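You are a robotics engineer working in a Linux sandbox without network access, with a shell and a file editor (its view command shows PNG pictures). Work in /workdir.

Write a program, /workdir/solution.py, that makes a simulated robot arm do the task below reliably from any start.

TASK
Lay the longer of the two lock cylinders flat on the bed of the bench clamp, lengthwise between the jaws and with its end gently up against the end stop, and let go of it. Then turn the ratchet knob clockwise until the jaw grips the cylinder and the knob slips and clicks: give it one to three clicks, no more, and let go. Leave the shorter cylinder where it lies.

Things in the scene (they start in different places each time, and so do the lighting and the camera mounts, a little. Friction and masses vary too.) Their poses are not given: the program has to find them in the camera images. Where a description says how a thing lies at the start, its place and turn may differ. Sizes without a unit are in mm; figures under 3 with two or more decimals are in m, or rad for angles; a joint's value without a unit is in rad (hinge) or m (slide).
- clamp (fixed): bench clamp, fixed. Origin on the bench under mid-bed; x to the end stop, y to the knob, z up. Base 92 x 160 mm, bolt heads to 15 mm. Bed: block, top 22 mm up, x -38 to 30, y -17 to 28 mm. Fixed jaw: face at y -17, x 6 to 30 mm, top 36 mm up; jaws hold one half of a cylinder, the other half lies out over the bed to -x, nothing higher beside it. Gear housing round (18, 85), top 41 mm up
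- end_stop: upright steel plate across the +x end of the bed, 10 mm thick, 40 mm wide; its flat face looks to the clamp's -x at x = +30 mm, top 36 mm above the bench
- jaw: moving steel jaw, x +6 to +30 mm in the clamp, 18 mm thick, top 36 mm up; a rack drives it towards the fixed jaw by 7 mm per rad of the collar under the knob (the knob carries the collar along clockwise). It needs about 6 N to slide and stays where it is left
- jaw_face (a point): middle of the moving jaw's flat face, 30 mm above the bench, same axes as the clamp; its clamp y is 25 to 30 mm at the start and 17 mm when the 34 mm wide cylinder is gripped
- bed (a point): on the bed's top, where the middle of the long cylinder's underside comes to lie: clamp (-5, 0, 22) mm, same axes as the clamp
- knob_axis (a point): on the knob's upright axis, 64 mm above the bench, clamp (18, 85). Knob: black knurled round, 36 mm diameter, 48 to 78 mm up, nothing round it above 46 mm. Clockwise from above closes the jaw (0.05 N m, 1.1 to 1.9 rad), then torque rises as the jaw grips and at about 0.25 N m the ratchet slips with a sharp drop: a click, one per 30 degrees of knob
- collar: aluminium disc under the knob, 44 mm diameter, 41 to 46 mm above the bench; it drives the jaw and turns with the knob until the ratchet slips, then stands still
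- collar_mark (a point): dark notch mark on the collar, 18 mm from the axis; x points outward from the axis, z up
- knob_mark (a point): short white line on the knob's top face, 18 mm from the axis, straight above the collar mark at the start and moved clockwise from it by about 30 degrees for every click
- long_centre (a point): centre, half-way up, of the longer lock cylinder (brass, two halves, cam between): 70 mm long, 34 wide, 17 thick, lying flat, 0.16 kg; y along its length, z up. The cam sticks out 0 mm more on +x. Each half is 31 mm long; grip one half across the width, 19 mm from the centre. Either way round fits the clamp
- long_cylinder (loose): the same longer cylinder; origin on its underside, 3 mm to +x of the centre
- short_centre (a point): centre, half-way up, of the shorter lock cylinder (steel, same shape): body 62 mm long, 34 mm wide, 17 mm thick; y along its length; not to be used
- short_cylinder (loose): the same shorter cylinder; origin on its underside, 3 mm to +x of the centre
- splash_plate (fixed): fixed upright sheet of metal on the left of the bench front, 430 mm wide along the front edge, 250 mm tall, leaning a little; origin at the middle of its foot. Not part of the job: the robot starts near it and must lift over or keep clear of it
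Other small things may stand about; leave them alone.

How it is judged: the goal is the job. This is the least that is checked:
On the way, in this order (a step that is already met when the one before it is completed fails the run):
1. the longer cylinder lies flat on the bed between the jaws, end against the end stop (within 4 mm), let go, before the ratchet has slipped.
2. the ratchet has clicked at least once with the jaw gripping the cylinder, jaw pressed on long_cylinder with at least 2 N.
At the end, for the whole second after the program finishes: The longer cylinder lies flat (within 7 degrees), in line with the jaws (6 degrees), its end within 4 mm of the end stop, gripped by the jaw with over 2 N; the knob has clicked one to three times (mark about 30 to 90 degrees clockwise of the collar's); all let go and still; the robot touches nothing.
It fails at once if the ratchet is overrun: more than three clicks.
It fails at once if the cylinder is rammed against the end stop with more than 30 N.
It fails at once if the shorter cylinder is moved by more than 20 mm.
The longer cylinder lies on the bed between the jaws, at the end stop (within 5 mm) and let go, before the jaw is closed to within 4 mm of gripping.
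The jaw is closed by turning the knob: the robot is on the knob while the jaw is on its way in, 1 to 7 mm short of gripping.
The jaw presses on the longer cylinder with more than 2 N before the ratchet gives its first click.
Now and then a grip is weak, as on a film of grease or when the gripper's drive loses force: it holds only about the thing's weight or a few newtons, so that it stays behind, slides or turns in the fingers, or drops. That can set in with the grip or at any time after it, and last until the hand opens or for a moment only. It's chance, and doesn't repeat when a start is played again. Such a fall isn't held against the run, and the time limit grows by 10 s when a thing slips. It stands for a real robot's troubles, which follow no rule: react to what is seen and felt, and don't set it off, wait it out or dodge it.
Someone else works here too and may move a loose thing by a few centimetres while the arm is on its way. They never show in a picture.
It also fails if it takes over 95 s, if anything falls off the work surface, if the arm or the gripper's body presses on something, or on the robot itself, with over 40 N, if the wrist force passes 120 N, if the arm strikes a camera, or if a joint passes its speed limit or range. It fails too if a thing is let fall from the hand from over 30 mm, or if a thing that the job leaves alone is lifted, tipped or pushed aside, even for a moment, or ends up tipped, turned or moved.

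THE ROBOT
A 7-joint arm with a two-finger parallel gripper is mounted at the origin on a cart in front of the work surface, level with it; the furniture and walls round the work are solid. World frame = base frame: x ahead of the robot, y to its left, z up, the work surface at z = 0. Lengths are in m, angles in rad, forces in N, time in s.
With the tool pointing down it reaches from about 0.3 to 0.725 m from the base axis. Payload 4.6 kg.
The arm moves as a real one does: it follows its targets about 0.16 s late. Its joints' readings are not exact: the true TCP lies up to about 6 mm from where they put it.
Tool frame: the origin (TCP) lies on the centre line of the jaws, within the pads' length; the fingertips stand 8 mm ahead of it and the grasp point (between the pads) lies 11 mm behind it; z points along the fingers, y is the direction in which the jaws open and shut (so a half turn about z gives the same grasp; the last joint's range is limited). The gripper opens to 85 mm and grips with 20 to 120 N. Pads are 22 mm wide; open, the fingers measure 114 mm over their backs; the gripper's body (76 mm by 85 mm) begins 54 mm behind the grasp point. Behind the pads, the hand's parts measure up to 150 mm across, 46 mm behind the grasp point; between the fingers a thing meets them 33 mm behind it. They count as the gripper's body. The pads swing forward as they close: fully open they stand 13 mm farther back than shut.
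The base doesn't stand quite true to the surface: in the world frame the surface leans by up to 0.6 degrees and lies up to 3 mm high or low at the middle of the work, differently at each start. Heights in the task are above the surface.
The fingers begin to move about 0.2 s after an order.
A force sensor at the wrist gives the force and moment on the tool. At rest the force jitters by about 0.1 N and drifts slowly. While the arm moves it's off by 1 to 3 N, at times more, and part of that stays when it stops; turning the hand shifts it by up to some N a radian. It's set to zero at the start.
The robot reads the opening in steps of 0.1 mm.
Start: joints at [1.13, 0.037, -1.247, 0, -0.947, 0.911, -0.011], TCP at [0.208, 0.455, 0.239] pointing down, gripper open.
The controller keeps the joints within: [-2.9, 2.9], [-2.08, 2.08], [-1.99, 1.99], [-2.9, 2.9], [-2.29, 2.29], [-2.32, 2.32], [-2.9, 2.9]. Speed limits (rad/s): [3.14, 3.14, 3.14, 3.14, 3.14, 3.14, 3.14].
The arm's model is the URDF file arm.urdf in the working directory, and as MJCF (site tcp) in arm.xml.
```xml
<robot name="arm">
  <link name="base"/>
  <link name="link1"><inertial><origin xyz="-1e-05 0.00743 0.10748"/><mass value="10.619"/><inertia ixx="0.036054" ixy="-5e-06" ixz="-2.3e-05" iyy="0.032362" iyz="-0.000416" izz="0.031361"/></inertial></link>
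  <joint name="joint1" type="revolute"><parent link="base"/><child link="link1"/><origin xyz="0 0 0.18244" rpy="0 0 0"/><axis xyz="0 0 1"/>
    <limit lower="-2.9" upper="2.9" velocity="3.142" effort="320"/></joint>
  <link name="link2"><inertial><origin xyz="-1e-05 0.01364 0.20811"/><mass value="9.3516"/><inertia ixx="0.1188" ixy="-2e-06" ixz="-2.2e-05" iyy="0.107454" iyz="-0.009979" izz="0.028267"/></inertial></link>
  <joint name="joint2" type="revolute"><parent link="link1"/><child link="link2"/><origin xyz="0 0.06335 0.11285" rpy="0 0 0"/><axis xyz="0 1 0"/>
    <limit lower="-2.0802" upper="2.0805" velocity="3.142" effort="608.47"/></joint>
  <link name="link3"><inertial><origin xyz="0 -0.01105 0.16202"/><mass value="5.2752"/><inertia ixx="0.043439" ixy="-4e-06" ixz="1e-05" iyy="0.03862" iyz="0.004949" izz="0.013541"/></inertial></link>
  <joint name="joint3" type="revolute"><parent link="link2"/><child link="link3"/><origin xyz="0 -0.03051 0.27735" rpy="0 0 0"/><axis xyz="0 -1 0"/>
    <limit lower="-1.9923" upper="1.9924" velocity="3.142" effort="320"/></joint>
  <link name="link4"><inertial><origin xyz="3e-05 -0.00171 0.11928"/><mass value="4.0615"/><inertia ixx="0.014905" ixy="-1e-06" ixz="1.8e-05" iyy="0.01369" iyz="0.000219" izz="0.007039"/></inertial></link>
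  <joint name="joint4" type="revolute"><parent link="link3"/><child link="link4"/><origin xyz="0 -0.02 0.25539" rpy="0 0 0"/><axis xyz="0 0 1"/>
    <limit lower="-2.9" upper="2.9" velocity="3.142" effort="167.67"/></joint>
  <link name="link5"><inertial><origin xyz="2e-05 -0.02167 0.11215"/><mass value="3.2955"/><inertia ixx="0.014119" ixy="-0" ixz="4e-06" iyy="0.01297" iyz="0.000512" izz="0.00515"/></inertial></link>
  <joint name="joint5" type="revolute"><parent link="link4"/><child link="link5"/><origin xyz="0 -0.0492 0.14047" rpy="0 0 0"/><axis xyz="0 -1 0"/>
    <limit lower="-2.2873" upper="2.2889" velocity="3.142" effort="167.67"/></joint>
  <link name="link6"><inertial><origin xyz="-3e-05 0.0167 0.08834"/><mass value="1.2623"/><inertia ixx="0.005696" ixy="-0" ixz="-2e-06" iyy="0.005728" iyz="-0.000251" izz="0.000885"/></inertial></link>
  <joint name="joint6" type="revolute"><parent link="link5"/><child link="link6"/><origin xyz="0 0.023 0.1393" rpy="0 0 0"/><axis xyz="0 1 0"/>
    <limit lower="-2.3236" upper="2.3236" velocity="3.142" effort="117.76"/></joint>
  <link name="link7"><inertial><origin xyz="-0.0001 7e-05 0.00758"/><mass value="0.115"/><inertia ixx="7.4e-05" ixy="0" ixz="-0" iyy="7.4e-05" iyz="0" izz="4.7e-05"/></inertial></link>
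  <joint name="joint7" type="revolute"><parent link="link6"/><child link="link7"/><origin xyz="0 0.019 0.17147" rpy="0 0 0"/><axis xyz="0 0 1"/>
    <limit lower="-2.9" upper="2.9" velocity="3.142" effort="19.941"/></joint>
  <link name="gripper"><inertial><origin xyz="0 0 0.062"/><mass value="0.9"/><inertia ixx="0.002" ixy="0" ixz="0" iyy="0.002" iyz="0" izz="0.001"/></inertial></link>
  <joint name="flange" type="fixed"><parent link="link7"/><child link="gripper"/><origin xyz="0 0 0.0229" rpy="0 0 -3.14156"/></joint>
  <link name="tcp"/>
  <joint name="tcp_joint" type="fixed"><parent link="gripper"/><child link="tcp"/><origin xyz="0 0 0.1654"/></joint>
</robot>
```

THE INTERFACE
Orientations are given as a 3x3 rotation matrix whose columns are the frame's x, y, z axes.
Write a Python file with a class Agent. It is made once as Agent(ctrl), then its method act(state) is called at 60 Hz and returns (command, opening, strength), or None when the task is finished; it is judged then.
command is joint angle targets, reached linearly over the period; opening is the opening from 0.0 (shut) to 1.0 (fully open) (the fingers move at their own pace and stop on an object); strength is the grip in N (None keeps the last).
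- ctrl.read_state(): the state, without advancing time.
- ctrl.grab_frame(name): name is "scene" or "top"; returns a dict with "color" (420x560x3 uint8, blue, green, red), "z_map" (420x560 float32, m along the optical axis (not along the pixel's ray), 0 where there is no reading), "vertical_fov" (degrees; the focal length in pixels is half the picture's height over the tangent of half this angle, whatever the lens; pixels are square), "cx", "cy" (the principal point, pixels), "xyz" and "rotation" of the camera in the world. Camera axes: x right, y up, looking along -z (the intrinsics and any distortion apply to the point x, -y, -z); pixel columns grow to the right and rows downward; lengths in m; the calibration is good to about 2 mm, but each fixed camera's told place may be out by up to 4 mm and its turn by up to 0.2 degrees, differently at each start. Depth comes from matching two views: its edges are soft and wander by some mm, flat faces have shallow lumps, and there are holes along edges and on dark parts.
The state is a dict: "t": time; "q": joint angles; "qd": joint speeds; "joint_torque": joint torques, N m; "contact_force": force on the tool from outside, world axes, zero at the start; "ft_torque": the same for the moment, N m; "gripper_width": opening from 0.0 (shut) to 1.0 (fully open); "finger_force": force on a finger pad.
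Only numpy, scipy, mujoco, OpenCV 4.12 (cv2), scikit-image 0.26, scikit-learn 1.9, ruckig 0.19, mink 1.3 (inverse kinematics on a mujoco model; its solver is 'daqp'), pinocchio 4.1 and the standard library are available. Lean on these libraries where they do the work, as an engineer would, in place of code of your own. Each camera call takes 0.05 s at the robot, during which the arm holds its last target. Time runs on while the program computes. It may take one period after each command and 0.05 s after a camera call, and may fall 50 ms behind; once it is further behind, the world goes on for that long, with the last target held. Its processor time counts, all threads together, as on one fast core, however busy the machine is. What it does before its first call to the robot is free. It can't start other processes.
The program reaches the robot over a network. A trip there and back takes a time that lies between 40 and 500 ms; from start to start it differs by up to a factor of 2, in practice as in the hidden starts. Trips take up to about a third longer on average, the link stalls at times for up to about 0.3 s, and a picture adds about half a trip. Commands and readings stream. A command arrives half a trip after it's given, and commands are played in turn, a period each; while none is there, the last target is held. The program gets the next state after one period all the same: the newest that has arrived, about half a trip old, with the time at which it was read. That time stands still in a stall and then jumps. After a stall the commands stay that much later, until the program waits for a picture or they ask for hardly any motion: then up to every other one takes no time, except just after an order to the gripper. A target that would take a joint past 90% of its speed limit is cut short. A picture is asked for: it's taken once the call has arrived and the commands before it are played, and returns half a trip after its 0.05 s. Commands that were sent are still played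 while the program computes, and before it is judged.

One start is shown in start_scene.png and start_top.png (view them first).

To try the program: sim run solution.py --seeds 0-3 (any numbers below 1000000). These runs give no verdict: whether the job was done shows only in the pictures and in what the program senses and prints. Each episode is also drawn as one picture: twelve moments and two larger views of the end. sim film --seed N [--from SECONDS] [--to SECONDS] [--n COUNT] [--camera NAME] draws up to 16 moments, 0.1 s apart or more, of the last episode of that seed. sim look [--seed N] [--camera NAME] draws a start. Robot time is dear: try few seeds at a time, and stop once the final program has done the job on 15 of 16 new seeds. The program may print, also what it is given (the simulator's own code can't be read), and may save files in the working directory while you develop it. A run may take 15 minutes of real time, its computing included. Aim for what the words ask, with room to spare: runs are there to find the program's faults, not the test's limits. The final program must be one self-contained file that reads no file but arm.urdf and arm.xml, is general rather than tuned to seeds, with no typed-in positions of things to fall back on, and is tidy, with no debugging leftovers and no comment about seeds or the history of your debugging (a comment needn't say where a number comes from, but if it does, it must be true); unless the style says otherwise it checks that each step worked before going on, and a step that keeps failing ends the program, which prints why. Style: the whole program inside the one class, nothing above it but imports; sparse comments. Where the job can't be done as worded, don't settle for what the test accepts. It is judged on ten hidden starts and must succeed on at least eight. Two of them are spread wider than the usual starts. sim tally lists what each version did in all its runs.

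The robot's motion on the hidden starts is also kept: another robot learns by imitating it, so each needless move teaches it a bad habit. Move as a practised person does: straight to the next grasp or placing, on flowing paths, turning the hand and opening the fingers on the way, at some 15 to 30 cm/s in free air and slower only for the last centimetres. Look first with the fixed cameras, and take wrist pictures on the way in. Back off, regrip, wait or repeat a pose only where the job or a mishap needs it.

```bash
cd /workdir; ls -la; cat arm.xml; sim --help; nproc
```

View /workdir/start_scene.png

View /workdir/start_top.png

```text
total 692
drwxr-xr-x  3 agent agent   4096 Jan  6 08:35 .
drwxr-xr-x 23 root  root    4096 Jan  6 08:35 ..
-rw-r--r--  1 agent agent   3485 Jan  1  1970 arm.urdf
-rw-r--r--  1 agent agent   2422 Jan  1  1970 arm.xml
drwxr-xr-x  2 agent agent   4096 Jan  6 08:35 pics
-rw-r--r--  1 agent agent 352908 Jan  1  1970 start_scene.png
-rw-r--r--  1 agent agent 328374 Jan  1  1970 start_top.png
<mujoco model="arm">
  <compiler angle="radian" eulerseq="XYZ"/>
  <worldbody>
    <body name="link1" pos="0 0 0.18244" euler="0 0 0">
      <joint name="joint1" axis="0 0 1" range="-2.9 2.9" armature="2.44"/>
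      <inertial pos="-1e-05 0.00743 0.10748" mass="10.619" fullinertia="0.036054 0.032362 0.031361 -5e-06 -2.3e-05 -0.000416"/>
      <body name="link2" pos="0 0.06335 0.11285" euler="0 0 0">
        <joint name="joint2" axis="0 1 0" range="-2.0802 2.0805" armature="5.05"/>
        <inertial pos="-1e-05 0.01364 0.20811" mass="9.3516" fullinertia="0.1188 0.107454 0.028267 -2e-06 -2.2e-05 -0.009979"/>
        <body name="link3" pos="0 -0.03051 0.27735" euler="0 0 0">
          <joint name="joint3" axis="0 -1 0" range="-1.9923 1.9924" armature="2.29"/>
          <inertial pos="0 -0.01105 0.16202" mass="5.2752" fullinertia="0.043439 0.03862 0.013541 -4e-06 1e-05 0.004949"/>
          <body name="link4" pos="0 -0.02 0.25539" euler="0 0 0">
            <joint name="joint4" axis="0 0 1" range="-2.9 2.9" armature="4.25"/>
            <inertial pos="3e-05 -0.00171 0.11928" mass="4.0615" fullinertia="0.014905 0.01369 0.007039 -1e-06 1.8e-05 0.000219"/>
            <body name="link5" pos="0 -0.0492 0.14047" euler="0 0 0">
              <joint name="joint5" axis="0 -1 0" range="-2.2873 2.2889" armature="2.46"/>
              <inertial pos="2e-05 -0.02167 0.11215" mass="3.2955" fullinertia="0.014119 0.01297 0.00515 -0 4e-06 0.000512"/>
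              <body name="link6" pos="0 0.023 0.1393" euler="0 0 0">
                <joint name="joint6" axis="0 1 0" range="-2.3236 2.3236" armature="0.734"/>
                <inertial pos="-3e-05 0.0167 0.08834" mass="1.2623" fullinertia="0.005696 0.005728 0.000885 -0 -2e-06 -0.000251"/>
                <body name="link7" pos="0 0.019 0.17147" euler="0 0 0">
                  <joint name="joint7" axis="0 0 1" range="-2.9 2.9" armature="0.155"/>
                  <inertial pos="-0.0001 7e-05 0.00758" mass="0.115" fullinertia="7.4e-05 7.4e-05 4.7e-05 0 -0 0"/>
                  <body name="gripper" pos="0 0 0.0229" euler="0 0 -3.14156">
                    <inertial pos="0 0 0.062" mass="0.9" diaginertia="0.002 0.002 0.001"/>
                    <site name="tcp" pos="0 0 0.1654"/>
                  </body>
                </body>
              </body>
            </body>
          </body>
        </body>
      </body>
    </body>
  </worldbody>
</mujoco>usage: sim [-h] {run,look,film,tally} ...

positional arguments:
  {run,look,film,tally}

options:
  -h, --help            show this help message and exit
4
```

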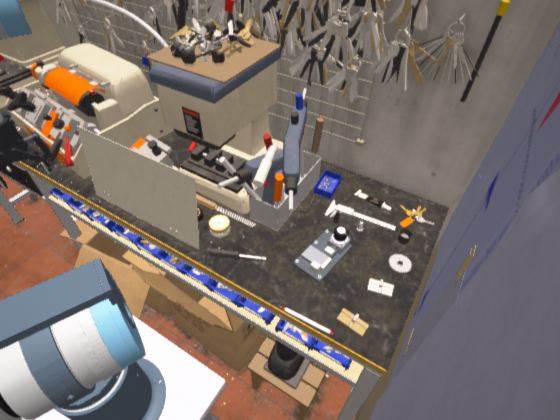

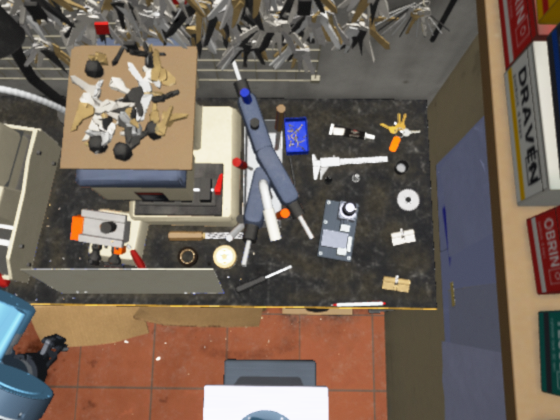

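```bash
cd /workdir; sim run --help; sim look --help; sim film --help; sim tally; ls pics; python -c "
import cv2
for n,(a,b,c,d) in dict(top=(150,320,290,450),scene=(190,360,270,440)).items():
    im=cv2.imread(f'start_{n}.png');print(im.shape);cv2.imwrite(f'/tmp/{n}.png',cv2.resize(im[a:b,c:d],None,fx=6,fy=6,interpolation=cv2.INTER_CUBIC))"
```

View /tmp/top.png

View /tmp/scene.png

```text
usage: sim run [-h] [--seeds SEEDS] [--film] program

positional arguments:
  program

options:
  -h, --help     show this help message and exit
  --seeds SEEDS
  --film
usage: sim look [-h] [--seed SEED] [--camera CAMERA]

options:
  -h, --help       show this help message and exit
  --seed SEED
  --camera CAMERA
usage: sim film [-h] [--seed SEED] [--from START] [--to STOP] [--n N]
                [--camera CAMERA]

options:
  -h, --help       show this help message and exit
  --seed SEED
  --from START
  --to STOP
  --n N
  --camera CAMERA
no runs yet
(420, 560, 3)
(420, 560, 3)
```

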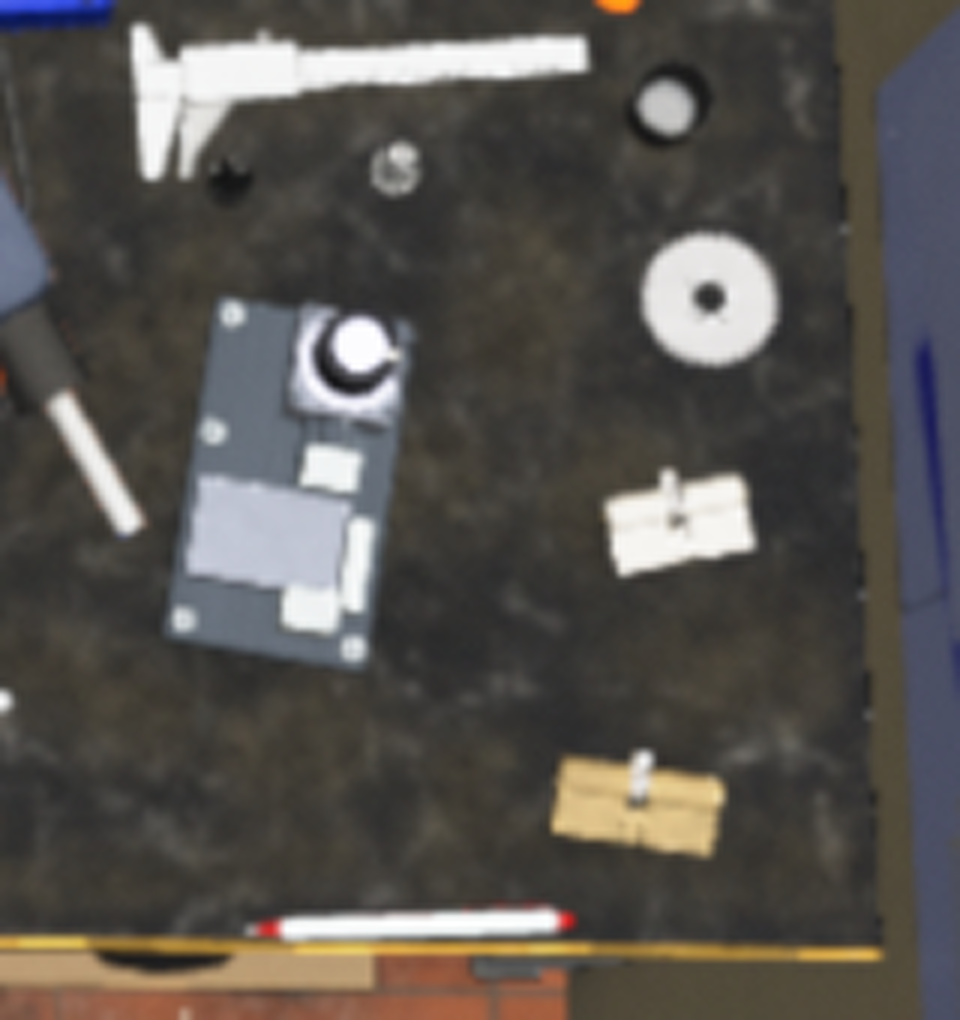

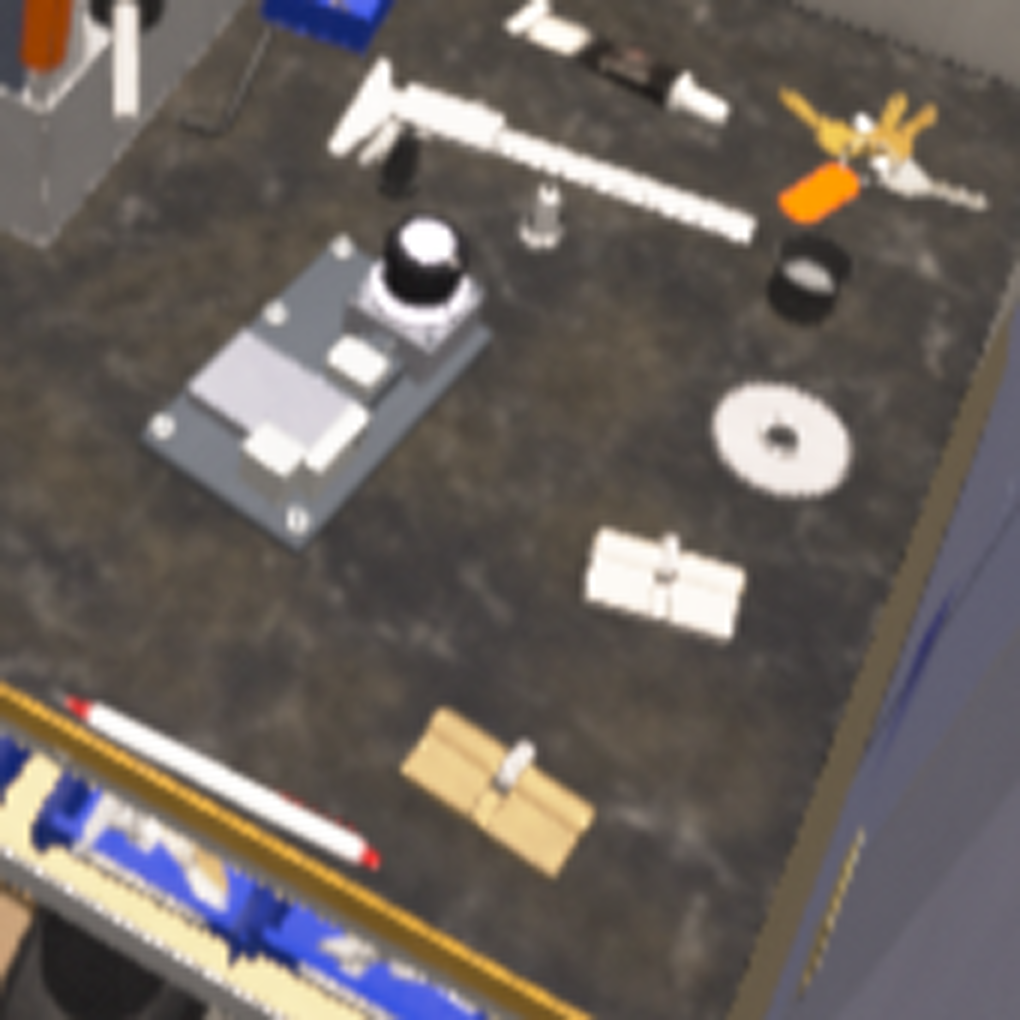

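```bash
cd /workdir; mkdir -p data; for s in 1 2 3 4 5 6 7 8 9; do sim look --seed $s --camera top; done; ls pics
cat > cap.py <<'E'
import numpy as np, pickle, time, os
class Agent:
    def __init__(s, ctrl):
        s.c=ctrl
        st=ctrl.read_state(); print(st)
        d={'st':st}
        for n in ('top','scene','top','scene'):
            f=ctrl.grab_frame(n); d.setdefault(n,[]).append(f); print(n,ctrl.read_state()['t'],{k:v for k,v in f.items() if k not in('color','z_map')})
        pickle.dump(d,open(f'data/cap_{int(time.time()*1000)}.pkl','wb'))
    def act(s,st): return None
E
sim run cap.py --seeds 0-1; ls data pics
```

```text
picture: /workdir/pics/look_1.png
picture: /workdir/pics/look_2.png
picture: /workdir/pics/look_3.png
picture: /workdir/pics/look_4.png
picture: /workdir/pics/look_5.png
picture: /workdir/pics/look_6.png
picture: /workdir/pics/look_7.png
picture: /workdir/pics/look_8.png
picture: /workdir/pics/look_9.png
look_1.png
look_2.png
look_3.png
look_4.png
look_5.png
look_6.png
look_7.png
look_8.png
look_9.png
seed 0: ran (1.82 s)
  peaks (forces smoothed over 0.04 s; joint_speed as a share of its limit): {'wrist_N': 0.04, 'joint_speed': 0.0}
  printed:
    {'t': 0.0, 'q': array([ 1.12969310e+00,  3.71196622e-02, -1.24719740e+00,  6.31007781e-05,
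           -9.47187878e-01,  9.10677202e-01, -1.12857086e-02]), 'qd': array([-0.00102076, -0.00129968, -0.00083205,  0.00019335,  0.00066205,
            0.00140909,  0.00015831]), 'joint_torque': array([-1.66349177e-01, -5.58026254e+01,  4.82635139e+01, -2.50453290e+00,
            7.06115954e+00,  3.18512800e-02,  6.35910797e-02]), 'contact_force': array([0., 0., 0.]), 'ft_torque': array([-0.0024086 , -0.00155797, -0.00362291]), 'finger_force': 0.0, 'gripper_width': 0.9994262295081966}
    top 0.1 {'vertical_fov': 43.92642029886072, 'cx': 274.8457736458753, 'cy': 219.1088116668323, 'xyz': array([ 0.33376065, -0.02292502,  1.37180548]), 'rotation': array([[ 0.00401829,  0.98446028, -0.17556139],
           [-0.99998716,  0.00341386, -0.00374474],
           [-0.00308721,  0.17557418,  0.98446136]])}
    scene 0.2333 {'vertical_fov': 61.932615242684705, 'cx': 275.47641507814893, 'cy': 209.10678886153272, 'xyz': array([-0.02402271, -0.38332448,  0.7920468 ]), 'rotation': array([[ 0.48662871,  0.65442512, -0.57872296],
           [-0.87318588,  0.34374693, -0.34552057],
           [-0.0271831 ,  0.67347295,  0.7387119 ]])}
    top 0.3667 {'vertical_fov': 43.92642029886072, 'cx': 274.8457736458753, 'cy': 219.1088116668323, 'xyz': array([ 0.33376065, -0.02292502,  1.37180548]), 'rotation': array([[ 0.00401829,  0.98446028, -0.17556139],
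           [-0.99998716,  0.00341386, -0.00374474],
           [-0.00308721,  0.17557418,  0.98446136]])}
    scene 0.4917 {'vertical_fov': 61.932615242684705, 'cx': 275.47641507814893, 'cy': 209.10678886153272, 'xyz': array([-0.02402271, -0.38332448,  0.7920468 ]), 'rotation': array([[ 0.48662871,  0.65442512, -0.57872296],
           [-0.87318588,  0.34374693, -0.34552057],
           [-0.0271831 ,  0.67347295,  0.7387119 ]])}
seed 1: ran (1.81 s)
  peaks (forces smoothed over 0.04 s; joint_speed as a share of its limit): {'wrist_N': 0.04, 'joint_speed': 0.0}
  printed:
    {'t': 0.0, 'q': array([ 1.12970496e+00,  3.71326777e-02, -1.24703639e+00,  5.45039949e-05,
           -9.47187947e-01,  9.10702548e-01, -1.13037823e-02]), 'qd': array([-0.00106501, -0.00098263,  0.00164628,  0.00088589,  0.00153961,
            0.00119475,  0.00027475]), 'joint_torque': array([-4.62469113e-01, -5.51430103e+01,  5.26099241e+01, -2.45626264e+00,
            7.21795885e+00,  2.39926721e-02,  6.25344697e-02]), 'contact_force': array([0., 0., 0.]), 'ft_torque': array([ 0.00357512, -0.00817972,  0.00242005]), 'finger_force': 0.0, 'gripper_width': 0.9994262295081966}
    top 0.1083 {'vertical_fov': 43.92642029886072, 'cx': 274.8457736458753, 'cy': 219.1088116668323, 'xyz': array([ 0.34709154, -0.02598685,  1.36775033]), 'rotation': array([[-0.01912952,  0.989518  , -0.14313698],
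           [-0.99979998, -0.01809638,  0.00851637],
           [ 0.00583684,  0.14327126,  0.98966625]])}
    scene 0.2333 {'vertical_fov': 61.932615242684705, 'cx': 275.47641507814893, 'cy': 209.10678886153272, 'xyz': array([-0.00224435, -0.3606732 ,  0.80047821]), 'rotation': array([[ 0.50055565,  0.64028012, -0.58265376],
           [-0.86567677,  0.36482885, -0.34278805],
           [-0.00691148,  0.67597432,  0.73689277]])}
    top 0.3583 {'vertical_fov': 43.92642029886072, 'cx': 274.8457736458753, 'cy': 219.1088116668323, 'xyz': array([ 0.34709154, -0.02598685,  1.36775033]), 'rotation': array([[-0.01912952,  0.989518  , -0.14313698],
           [-0.99979998, -0.01809638,  0.00851637],
           [ 0.00583684,  0.14327126,  0.98966625]])}
    scene 0.4833 {'vertical_fov': 61.932615242684705, 'cx': 275.47641507814893, 'cy': 209.10678886153272, 'xyz': array([-0.00224435, -0.3606732 ,  0.80047821]), 'rotation': array([[ 0.50055565,  0.64028012, -0.58265376],
           [-0.86567677,  0.36482885, -0.34278805],
           [-0.00691148,  0.67597432,  0.73689277]])}
2 run
data:
cap_1799224775422.pkl
cap_1799224776201.pkl

pics:
look_1.png
look_2.png
look_3.png
look_4.png
look_5.png
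look_6.png
look_7.png
look_8.png
look_9.png
```

```bash
cd /workdir; python -c "
import cv2,numpy as np
ims=[cv2.imread(f'pics/look_{s}.png') for s in range(1,10)];print(ims[0].shape)
ims=[cv2.resize(i[90:330,230:470],None,fx=2,fy=2,interpolation=cv2.INTER_CUBIC) for i in ims]
cv2.imwrite('/tmp/m.png',np.vstack([np.hstack(ims[i:i+3]) for i in (0,3,6)]))"
cat > util.py <<'E'
import numpy as np, pickle, glob, cv2
def cloud(f):
    h,w=f['z_map'].shape; fl=h/2/np.tan(np.radians(f['vertical_fov'])/2)
    u,v=np.meshgrid(np.arange(w),np.arange(h)); z=f['z_map']
    p=np.stack([(u-f['cx'])/fl*z,-(v-f['cy'])/fl*z,-z],-1)
    P=p@f['rotation'].T+f['xyz']; P[z==0]=np.nan
    return P
E
python - <<'E'
from util import *
import matplotlib; matplotlib.use('Agg'); import matplotlib.pyplot as plt
d=pickle.load(open(sorted(glob.glob('data/cap*'))[0],'rb'))
fig,ax=plt.subplots(2,3,figsize=(20,13))
for i,(n,(a,b,c,e)) in enumerate(dict(top=(150,320,290,450),scene=(190,360,270,440)).items()):
    P=cloud(d[n][0]);P2=cloud(d[n][1])
    plt.colorbar(ax[i,0].imshow(P[...,2],vmin=-.02,vmax=.5,cmap='turbo'))
    plt.colorbar(ax[i,1].imshow(P[a:b,c:e,2],vmin=-.01,vmax=.05,cmap='turbo'))
    plt.colorbar(ax[i,2].imshow((P-P2)[a:b,c:e,2],vmin=-.005,vmax=.005,cmap='turbo'))
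plt.tight_layout();plt.savefig('/tmp/d.png',dpi=80)
E
```

View /tmp/m.png

View /tmp/d.png

```text
(420, 560, 3)
Traceback (most recent call last):
  File "<stdin>", line 2, in <module>
ModuleNotFoundError: No module named 'matplotlib'
```

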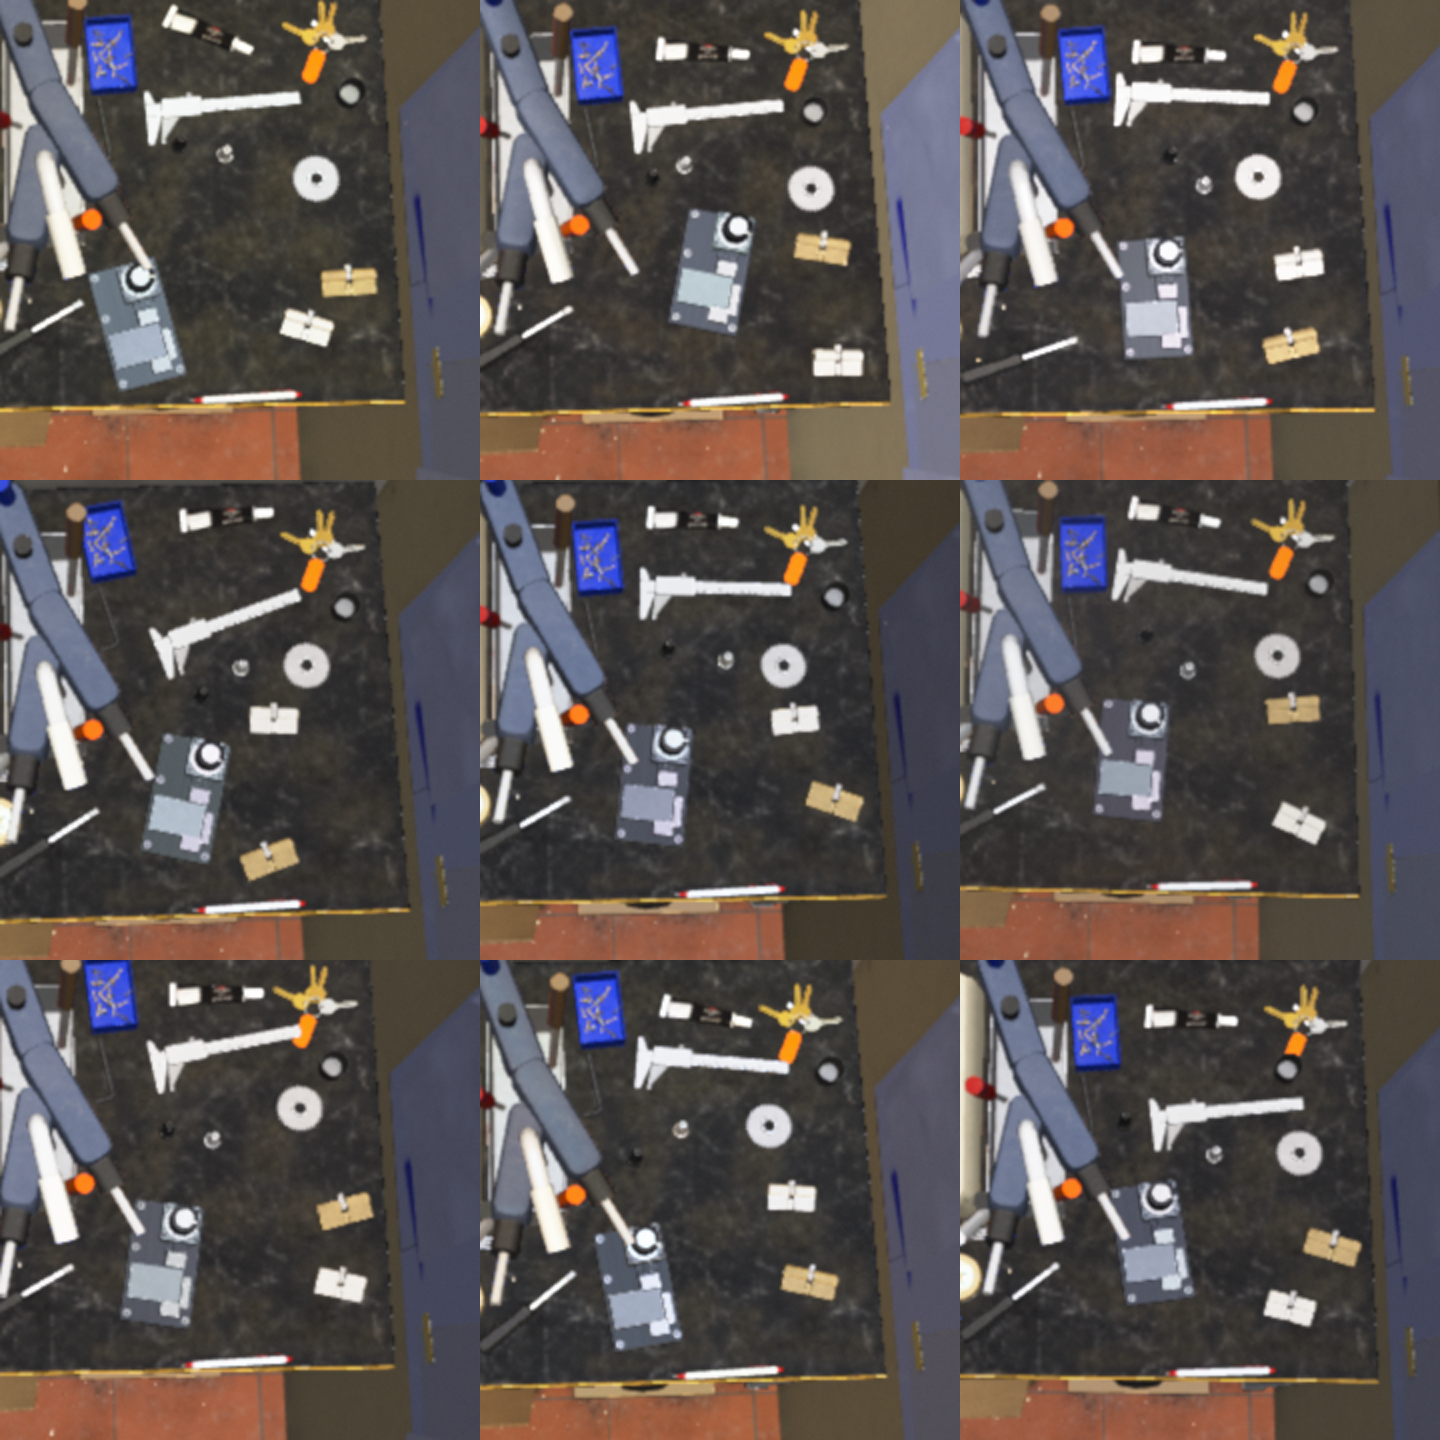

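```text
The path /tmp/d.png does not exist. Please provide a valid path.
```

```bash
cd /workdir; cat >> util.py <<'E'
def col(a,lo,hi,k):
    x=np.clip((np.nan_to_num(a,nan=lo)-lo)/(hi-lo),0,1); im=cv2.applyColorMap((x*255).astype('u1'),cv2.COLORMAP_TURBO); im[np.isnan(a)]=0
    return cv2.resize(im,None,fx=k,fy=k,interpolation=cv2.INTER_NEAREST)
E
python - <<'E'
from util import *
d=pickle.load(open(sorted(glob.glob('data/cap*'))[0],'rb'))
rows=[]
for i,(n,(a,b,c,e)) in enumerate(dict(top=(150,320,280,450),scene=(190,360,270,440)).items()):
    P=cloud(d[n][0]);P2=cloud(d[n][1])
    rows.append(np.hstack([col(P[a:b,c:e,2],-.01,.05,4),col((P-P2)[a:b,c:e,2],-.005,.005,4)]))
cv2.imwrite('/tmp/d.png',np.vstack(rows))
# height map in world
H=np.full((500,700),np.nan)
for n in('top','scene'):
    P=cloud(d[n][0]).reshape(-1,3);P=P[np.isfinite(P[:,0])]
    P=P[np.argsort(P[:,2])]
    i=((1.0-P[:,0])/.002).astype(int);j=((.7-P[:,1])/.002).astype(int);m=(i>=0)&(i<500)&(j>=0)&(j<700)
    h=np.full_like(H,np.nan);h[i[m],j[m]]=P[m,2];H=np.fmax(H,h)
im=col(H,-.02,.5,2)
for x in np.arange(0,1,.1): cv2.putText(im,f'{x:.1f}',(0,int((1-x)*1000)),0,.5,(255,255,255));cv2.line(im,(0,int((1-x)*1000)),(1400,int((1-x)*1000)),(90,90,90))
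for y in np.arange(-.6,.7,.1): cv2.putText(im,f'{y:.1f}',(int((.7-y)*1000),20),0,.5,(255,255,255));cv2.line(im,(int((.7-y)*1000),0),(int((.7-y)*1000),1000),(90,90,90))
cv2.imwrite('/tmp/h.png',im)
P=cloud(d['top'][0])
for u,v in[(311,236),(305,222),(298,208),(285,185),(275,235),(268,200),(246,260),(284,213),(100,270),(210,270),(396,283),(350,290)]: print(u,v,P[v,u])
E
```

View /tmp/d.png

View /tmp/h.png

```text
311 236 [ 0.49843476 -0.13268214 -0.0033137 ]
305 222 [ 0.53030853 -0.11497087  0.03910096]
298 208 [ 0.57100366 -0.09910738  0.0160898 ]
285 185 [ 0.59085589 -0.06027438  0.21671981]
275 235 [ 0.50131928 -0.03726739  0.01025028]
268 200 [ 0.56306933 -0.02122331  0.18451694]
246 260 [4.37914117e-01 3.99699132e-02 1.63849476e-04]
284 213 [ 0.56204443 -0.06260569 -0.0074826 ]
100 270 [0.40993786 0.36515768 0.17200692]
210 270 [0.41332074 0.13378276 0.00499866]
396 283 [ 0.37071208 -0.35261697 -0.00745767]
350 290 [ 0.35474664 -0.22914515  0.00524687]
```

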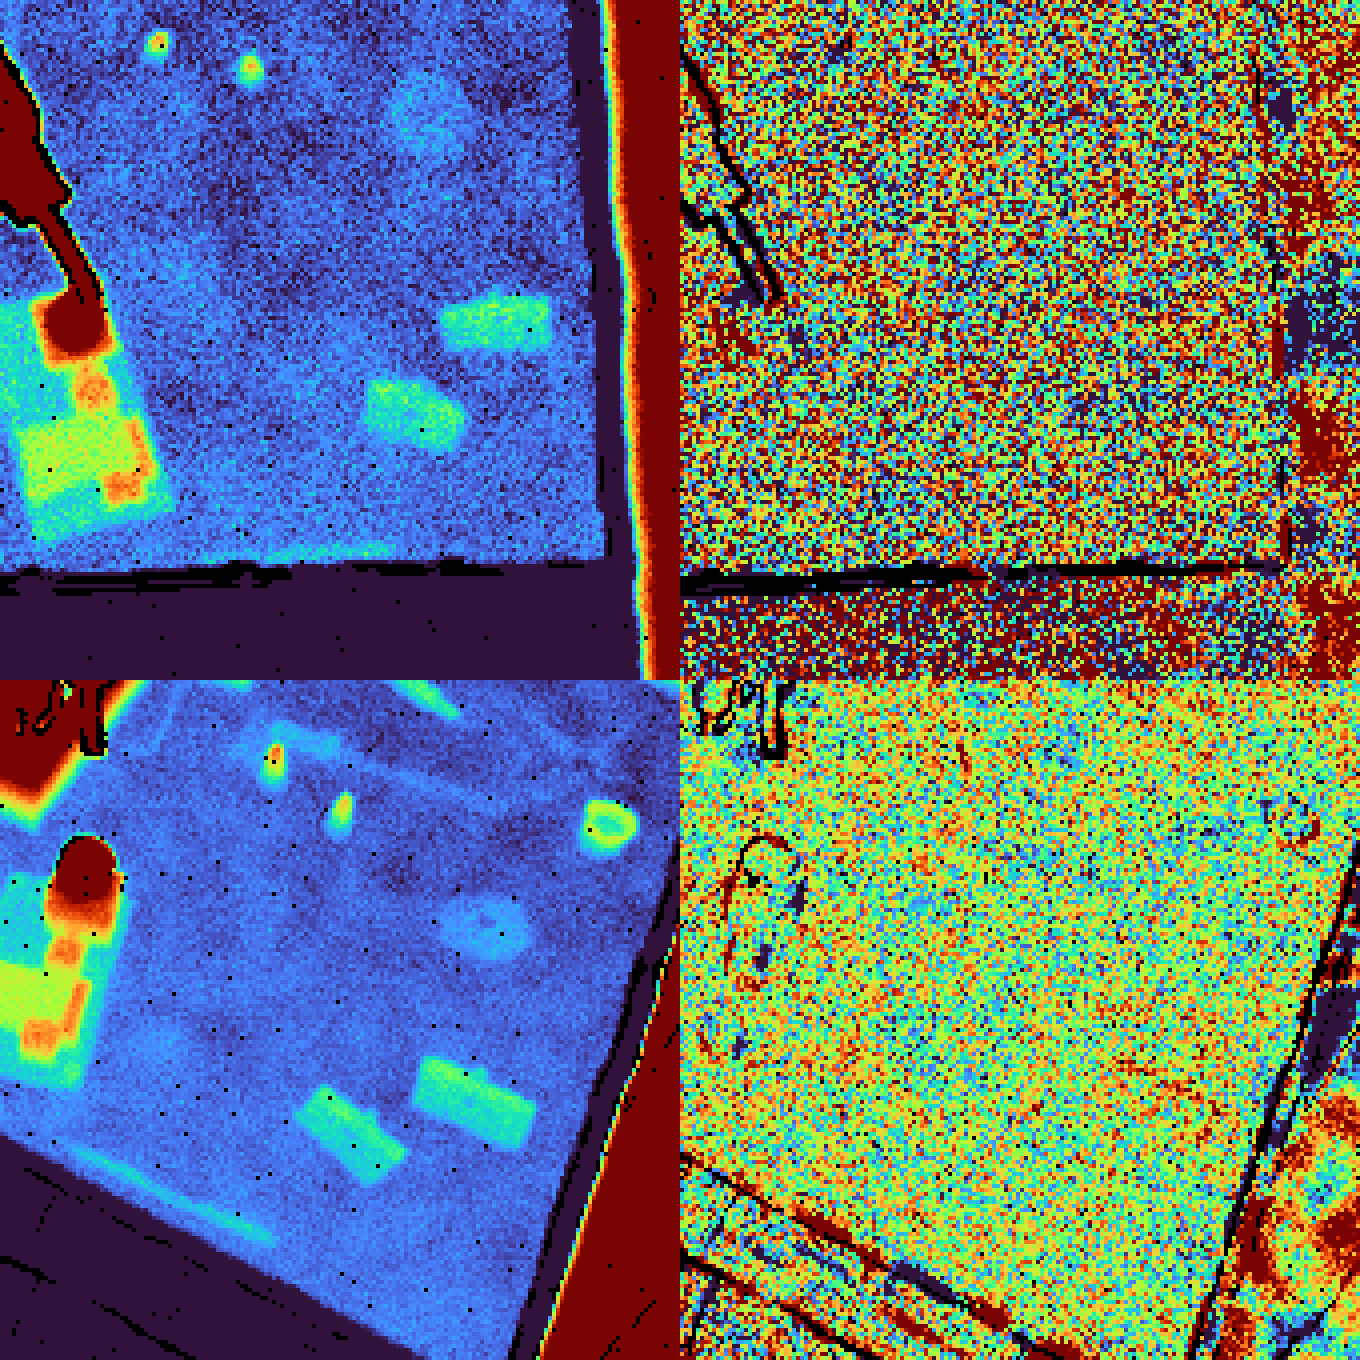

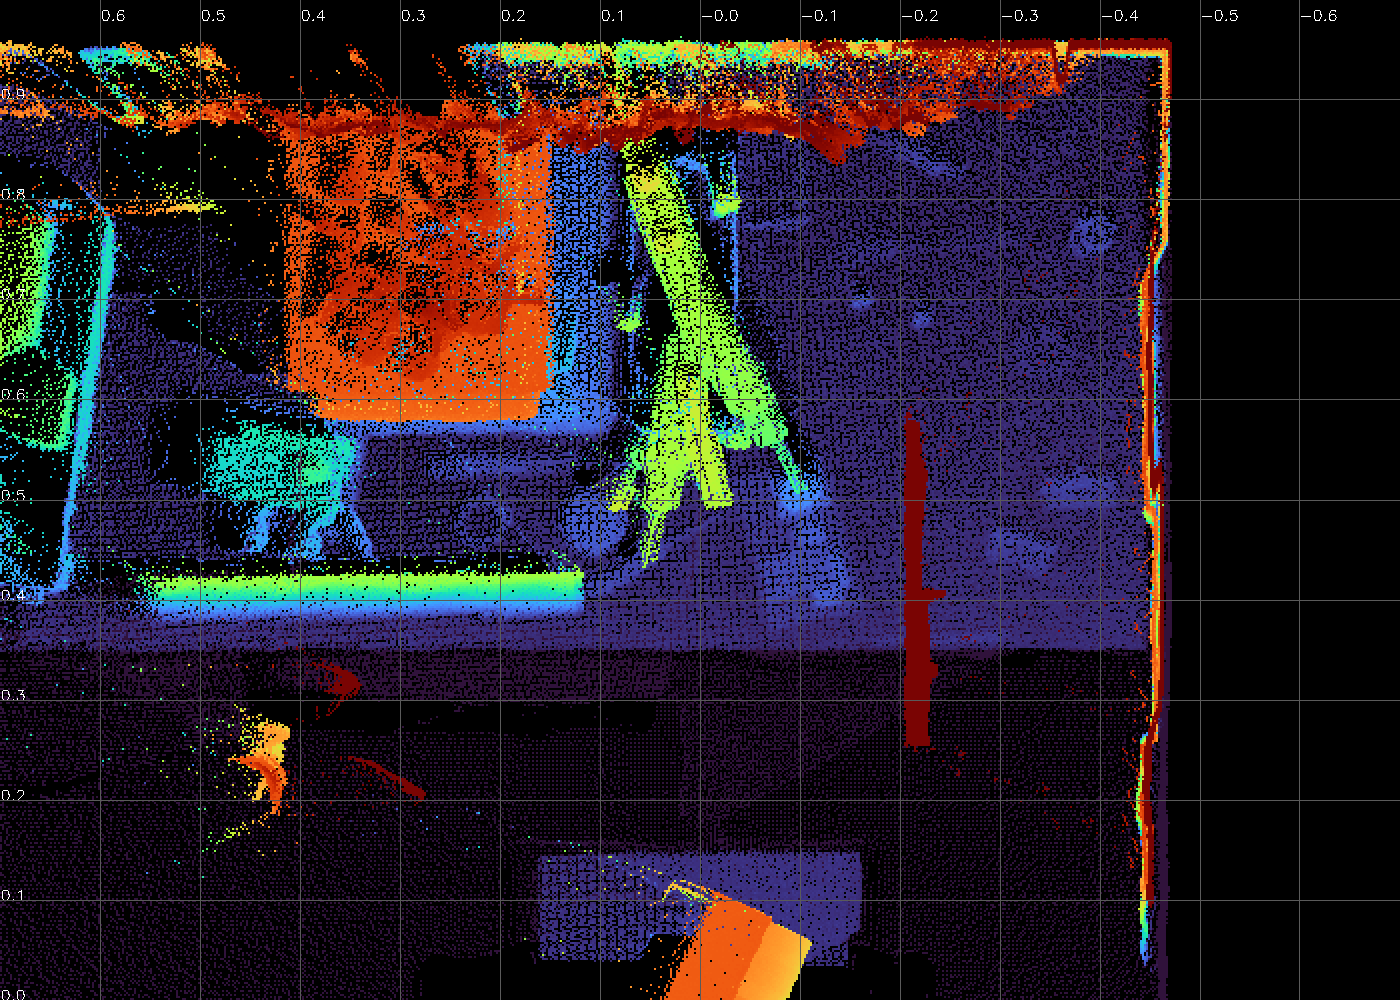

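```bash
cd /workdir; python - <<'E'
from util import *
np.set_printoptions(precision=3,suppress=True,linewidth=150)
for fn in sorted(glob.glob('data/cap*')):
  d=pickle.load(open(fn,'rb')); print(fn)
  for n in('top','scene'):
    P=cloud(d[n][0]).reshape(-1,3);P=P[np.isfinite(P[:,0])]
    print(n)
    for x in np.arange(.46,.64,.02):
        m=(P[:,0]>x)&(P[:,0]<x+.02)&(P[:,1]<-.045)&(P[:,1]>-.2)&(P[:,2]>.1)&(P[:,2]<.5)
        if m.sum()>2: print(round(x,2),m.sum(),np.percentile(P[m,1],[2,50,98]),np.percentile(P[m,2],[2,50,98]))
    for z in np.arange(0.05,1.2,.1):
        m=(P[:,0]>.2)&(P[:,0]<.65)&(P[:,1]<-.15)&(P[:,2]>z)&(P[:,2]<z+.1)
        if m.sum()>2: print('z',round(z,2),m.sum(),np.percentile(P[m,1],[2,50,98,99.9]))
d=pickle.load(open(sorted(glob.glob('data/cap*'))[0],'rb'))
im=d['scene'][0]['color']; cv2.imwrite('/tmp/s.png',cv2.resize(im[60:330,170:440],None,fx=4,fy=4,interpolation=cv2.INTER_CUBIC))
E
sim look --seed 1 --camera wrist; sim look --seed 1; sim film --seed 1
```

View /tmp/s.png

```text
data/cap_1799224775422.pkl
top
0.5 30 [-0.104 -0.096 -0.092] [0.107 0.176 0.19 ]
0.52 36 [-0.099 -0.089 -0.081] [0.133 0.18  0.191]
0.54 63 [-0.086 -0.071 -0.056] [0.148 0.19  0.208]
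0.56 139 [-0.082 -0.062 -0.047] [0.172 0.206 0.214]
0.58 95 [-0.07  -0.056 -0.047] [0.19  0.215 0.226]
0.6 75 [-0.069 -0.056 -0.047] [0.173 0.225 0.23 ]
0.62 35 [-0.065 -0.05  -0.045] [0.172 0.223 0.231]
z 0.05 2423 [-0.458 -0.454 -0.443 -0.441]
z 0.15 3206 [-0.458 -0.451 -0.441 -0.437]
z 0.25 4300 [-0.457 -0.452 -0.442 -0.44 ]
z 0.35 3038 [-0.457 -0.448 -0.441 -0.432]
z 0.45 53 [-0.432 -0.428 -0.395 -0.391]
z 0.55 18 [-0.378 -0.352 -0.345 -0.345]
z 0.65 16 [-0.346 -0.327 -0.304 -0.303]
z 0.75 42 [-0.297 -0.268 -0.258 -0.258]
z 0.85 203 [-0.254 -0.221 -0.213 -0.213]
z 0.95 24848 [-0.23  -0.218 -0.206 -0.205]
scene
0.5 11 [-0.107 -0.104 -0.1  ] [0.177 0.192 0.195]
0.52 22 [-0.101 -0.095 -0.086] [0.168 0.19  0.195]
0.54 87 [-0.091 -0.071 -0.045] [0.167 0.197 0.225]
0.56 137 [-0.087 -0.072 -0.046] [0.173 0.206 0.223]
0.58 131 [-0.082 -0.061 -0.046] [0.188 0.213 0.225]
0.6 81 [-0.074 -0.06  -0.046] [0.195 0.225 0.229]
0.62 46 [-0.066 -0.056 -0.046] [0.172 0.226 0.231]
z 0.05 1171 [-0.461 -0.459 -0.448 -0.447]
z 0.15 1903 [-0.462 -0.46  -0.446 -0.444]
z 0.25 2701 [-0.462 -0.459 -0.448 -0.447]
z 0.35 4450 [-0.462 -0.46  -0.448 -0.447]
z 0.45 7156 [-0.462 -0.461 -0.447 -0.447]
z 0.55 5301 [-0.462 -0.451 -0.444 -0.444]
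data/cap_1799224776201.pkl
top
0.5 16 [-0.113 -0.106 -0.102] [0.143 0.182 0.194]
0.52 40 [-0.114 -0.1   -0.092] [0.117 0.18  0.197]
0.54 50 [-0.106 -0.086 -0.046] [0.115 0.19  0.232]
0.56 163 [-0.089 -0.068 -0.047] [0.128 0.211 0.227]
0.58 144 [-0.09  -0.06  -0.046] [0.153 0.217 0.23 ]
0.6 104 [-0.078 -0.057 -0.046] [0.158 0.229 0.235]
0.62 55 [-0.064 -0.052 -0.046] [0.2   0.23  0.235]
z 0.05 2757 [-0.463 -0.459 -0.218 -0.209]
z 0.15 3349 [-0.464 -0.458 -0.447 -0.445]
z 0.25 4355 [-0.464 -0.458 -0.448 -0.446]
z 0.35 5542 [-0.464 -0.457 -0.448 -0.446]
z 0.45 338 [-0.455 -0.449 -0.422 -0.417]
z 0.55 35 [-0.402 -0.381 -0.368 -0.367]
z 0.65 37 [-0.363 -0.344 -0.319 -0.318]
z 0.75 46 [-0.308 -0.282 -0.271 -0.27 ]
z 0.85 191 [-0.265 -0.232 -0.224 -0.223]
z 0.95 16327 [-0.231 -0.222 -0.214 -0.214]
scene
0.5 19 [-0.109 -0.106 -0.098] [0.181 0.195 0.199]
0.52 30 [-0.101 -0.094 -0.086] [0.175 0.199 0.202]
0.54 162 [-0.091 -0.072 -0.045] [0.18  0.207 0.23 ]
0.56 133 [-0.091 -0.066 -0.047] [0.165 0.213 0.225]
0.58 131 [-0.077 -0.062 -0.046] [0.12  0.225 0.233]
0.6 73 [-0.075 -0.06  -0.045] [0.189 0.232 0.236]
0.62 41 [-0.066 -0.054 -0.046] [0.185 0.235 0.239]
z 0.05 1007 [-0.464 -0.46  -0.217 -0.209]
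z 0.15 1392 [-0.464 -0.462 -0.449 -0.447]
z 0.25 2095 [-0.465 -0.463 -0.451 -0.45 ]
z 0.35 3312 [-0.466 -0.464 -0.452 -0.451]
z 0.45 5217 [-0.467 -0.465 -0.453 -0.451]
z 0.55 5935 [-0.468 -0.459 -0.45  -0.449]
picture: /workdir/pics/look_11.png
picture: /workdir/pics/part_0_1.png
refused: cameras: scene, top
```

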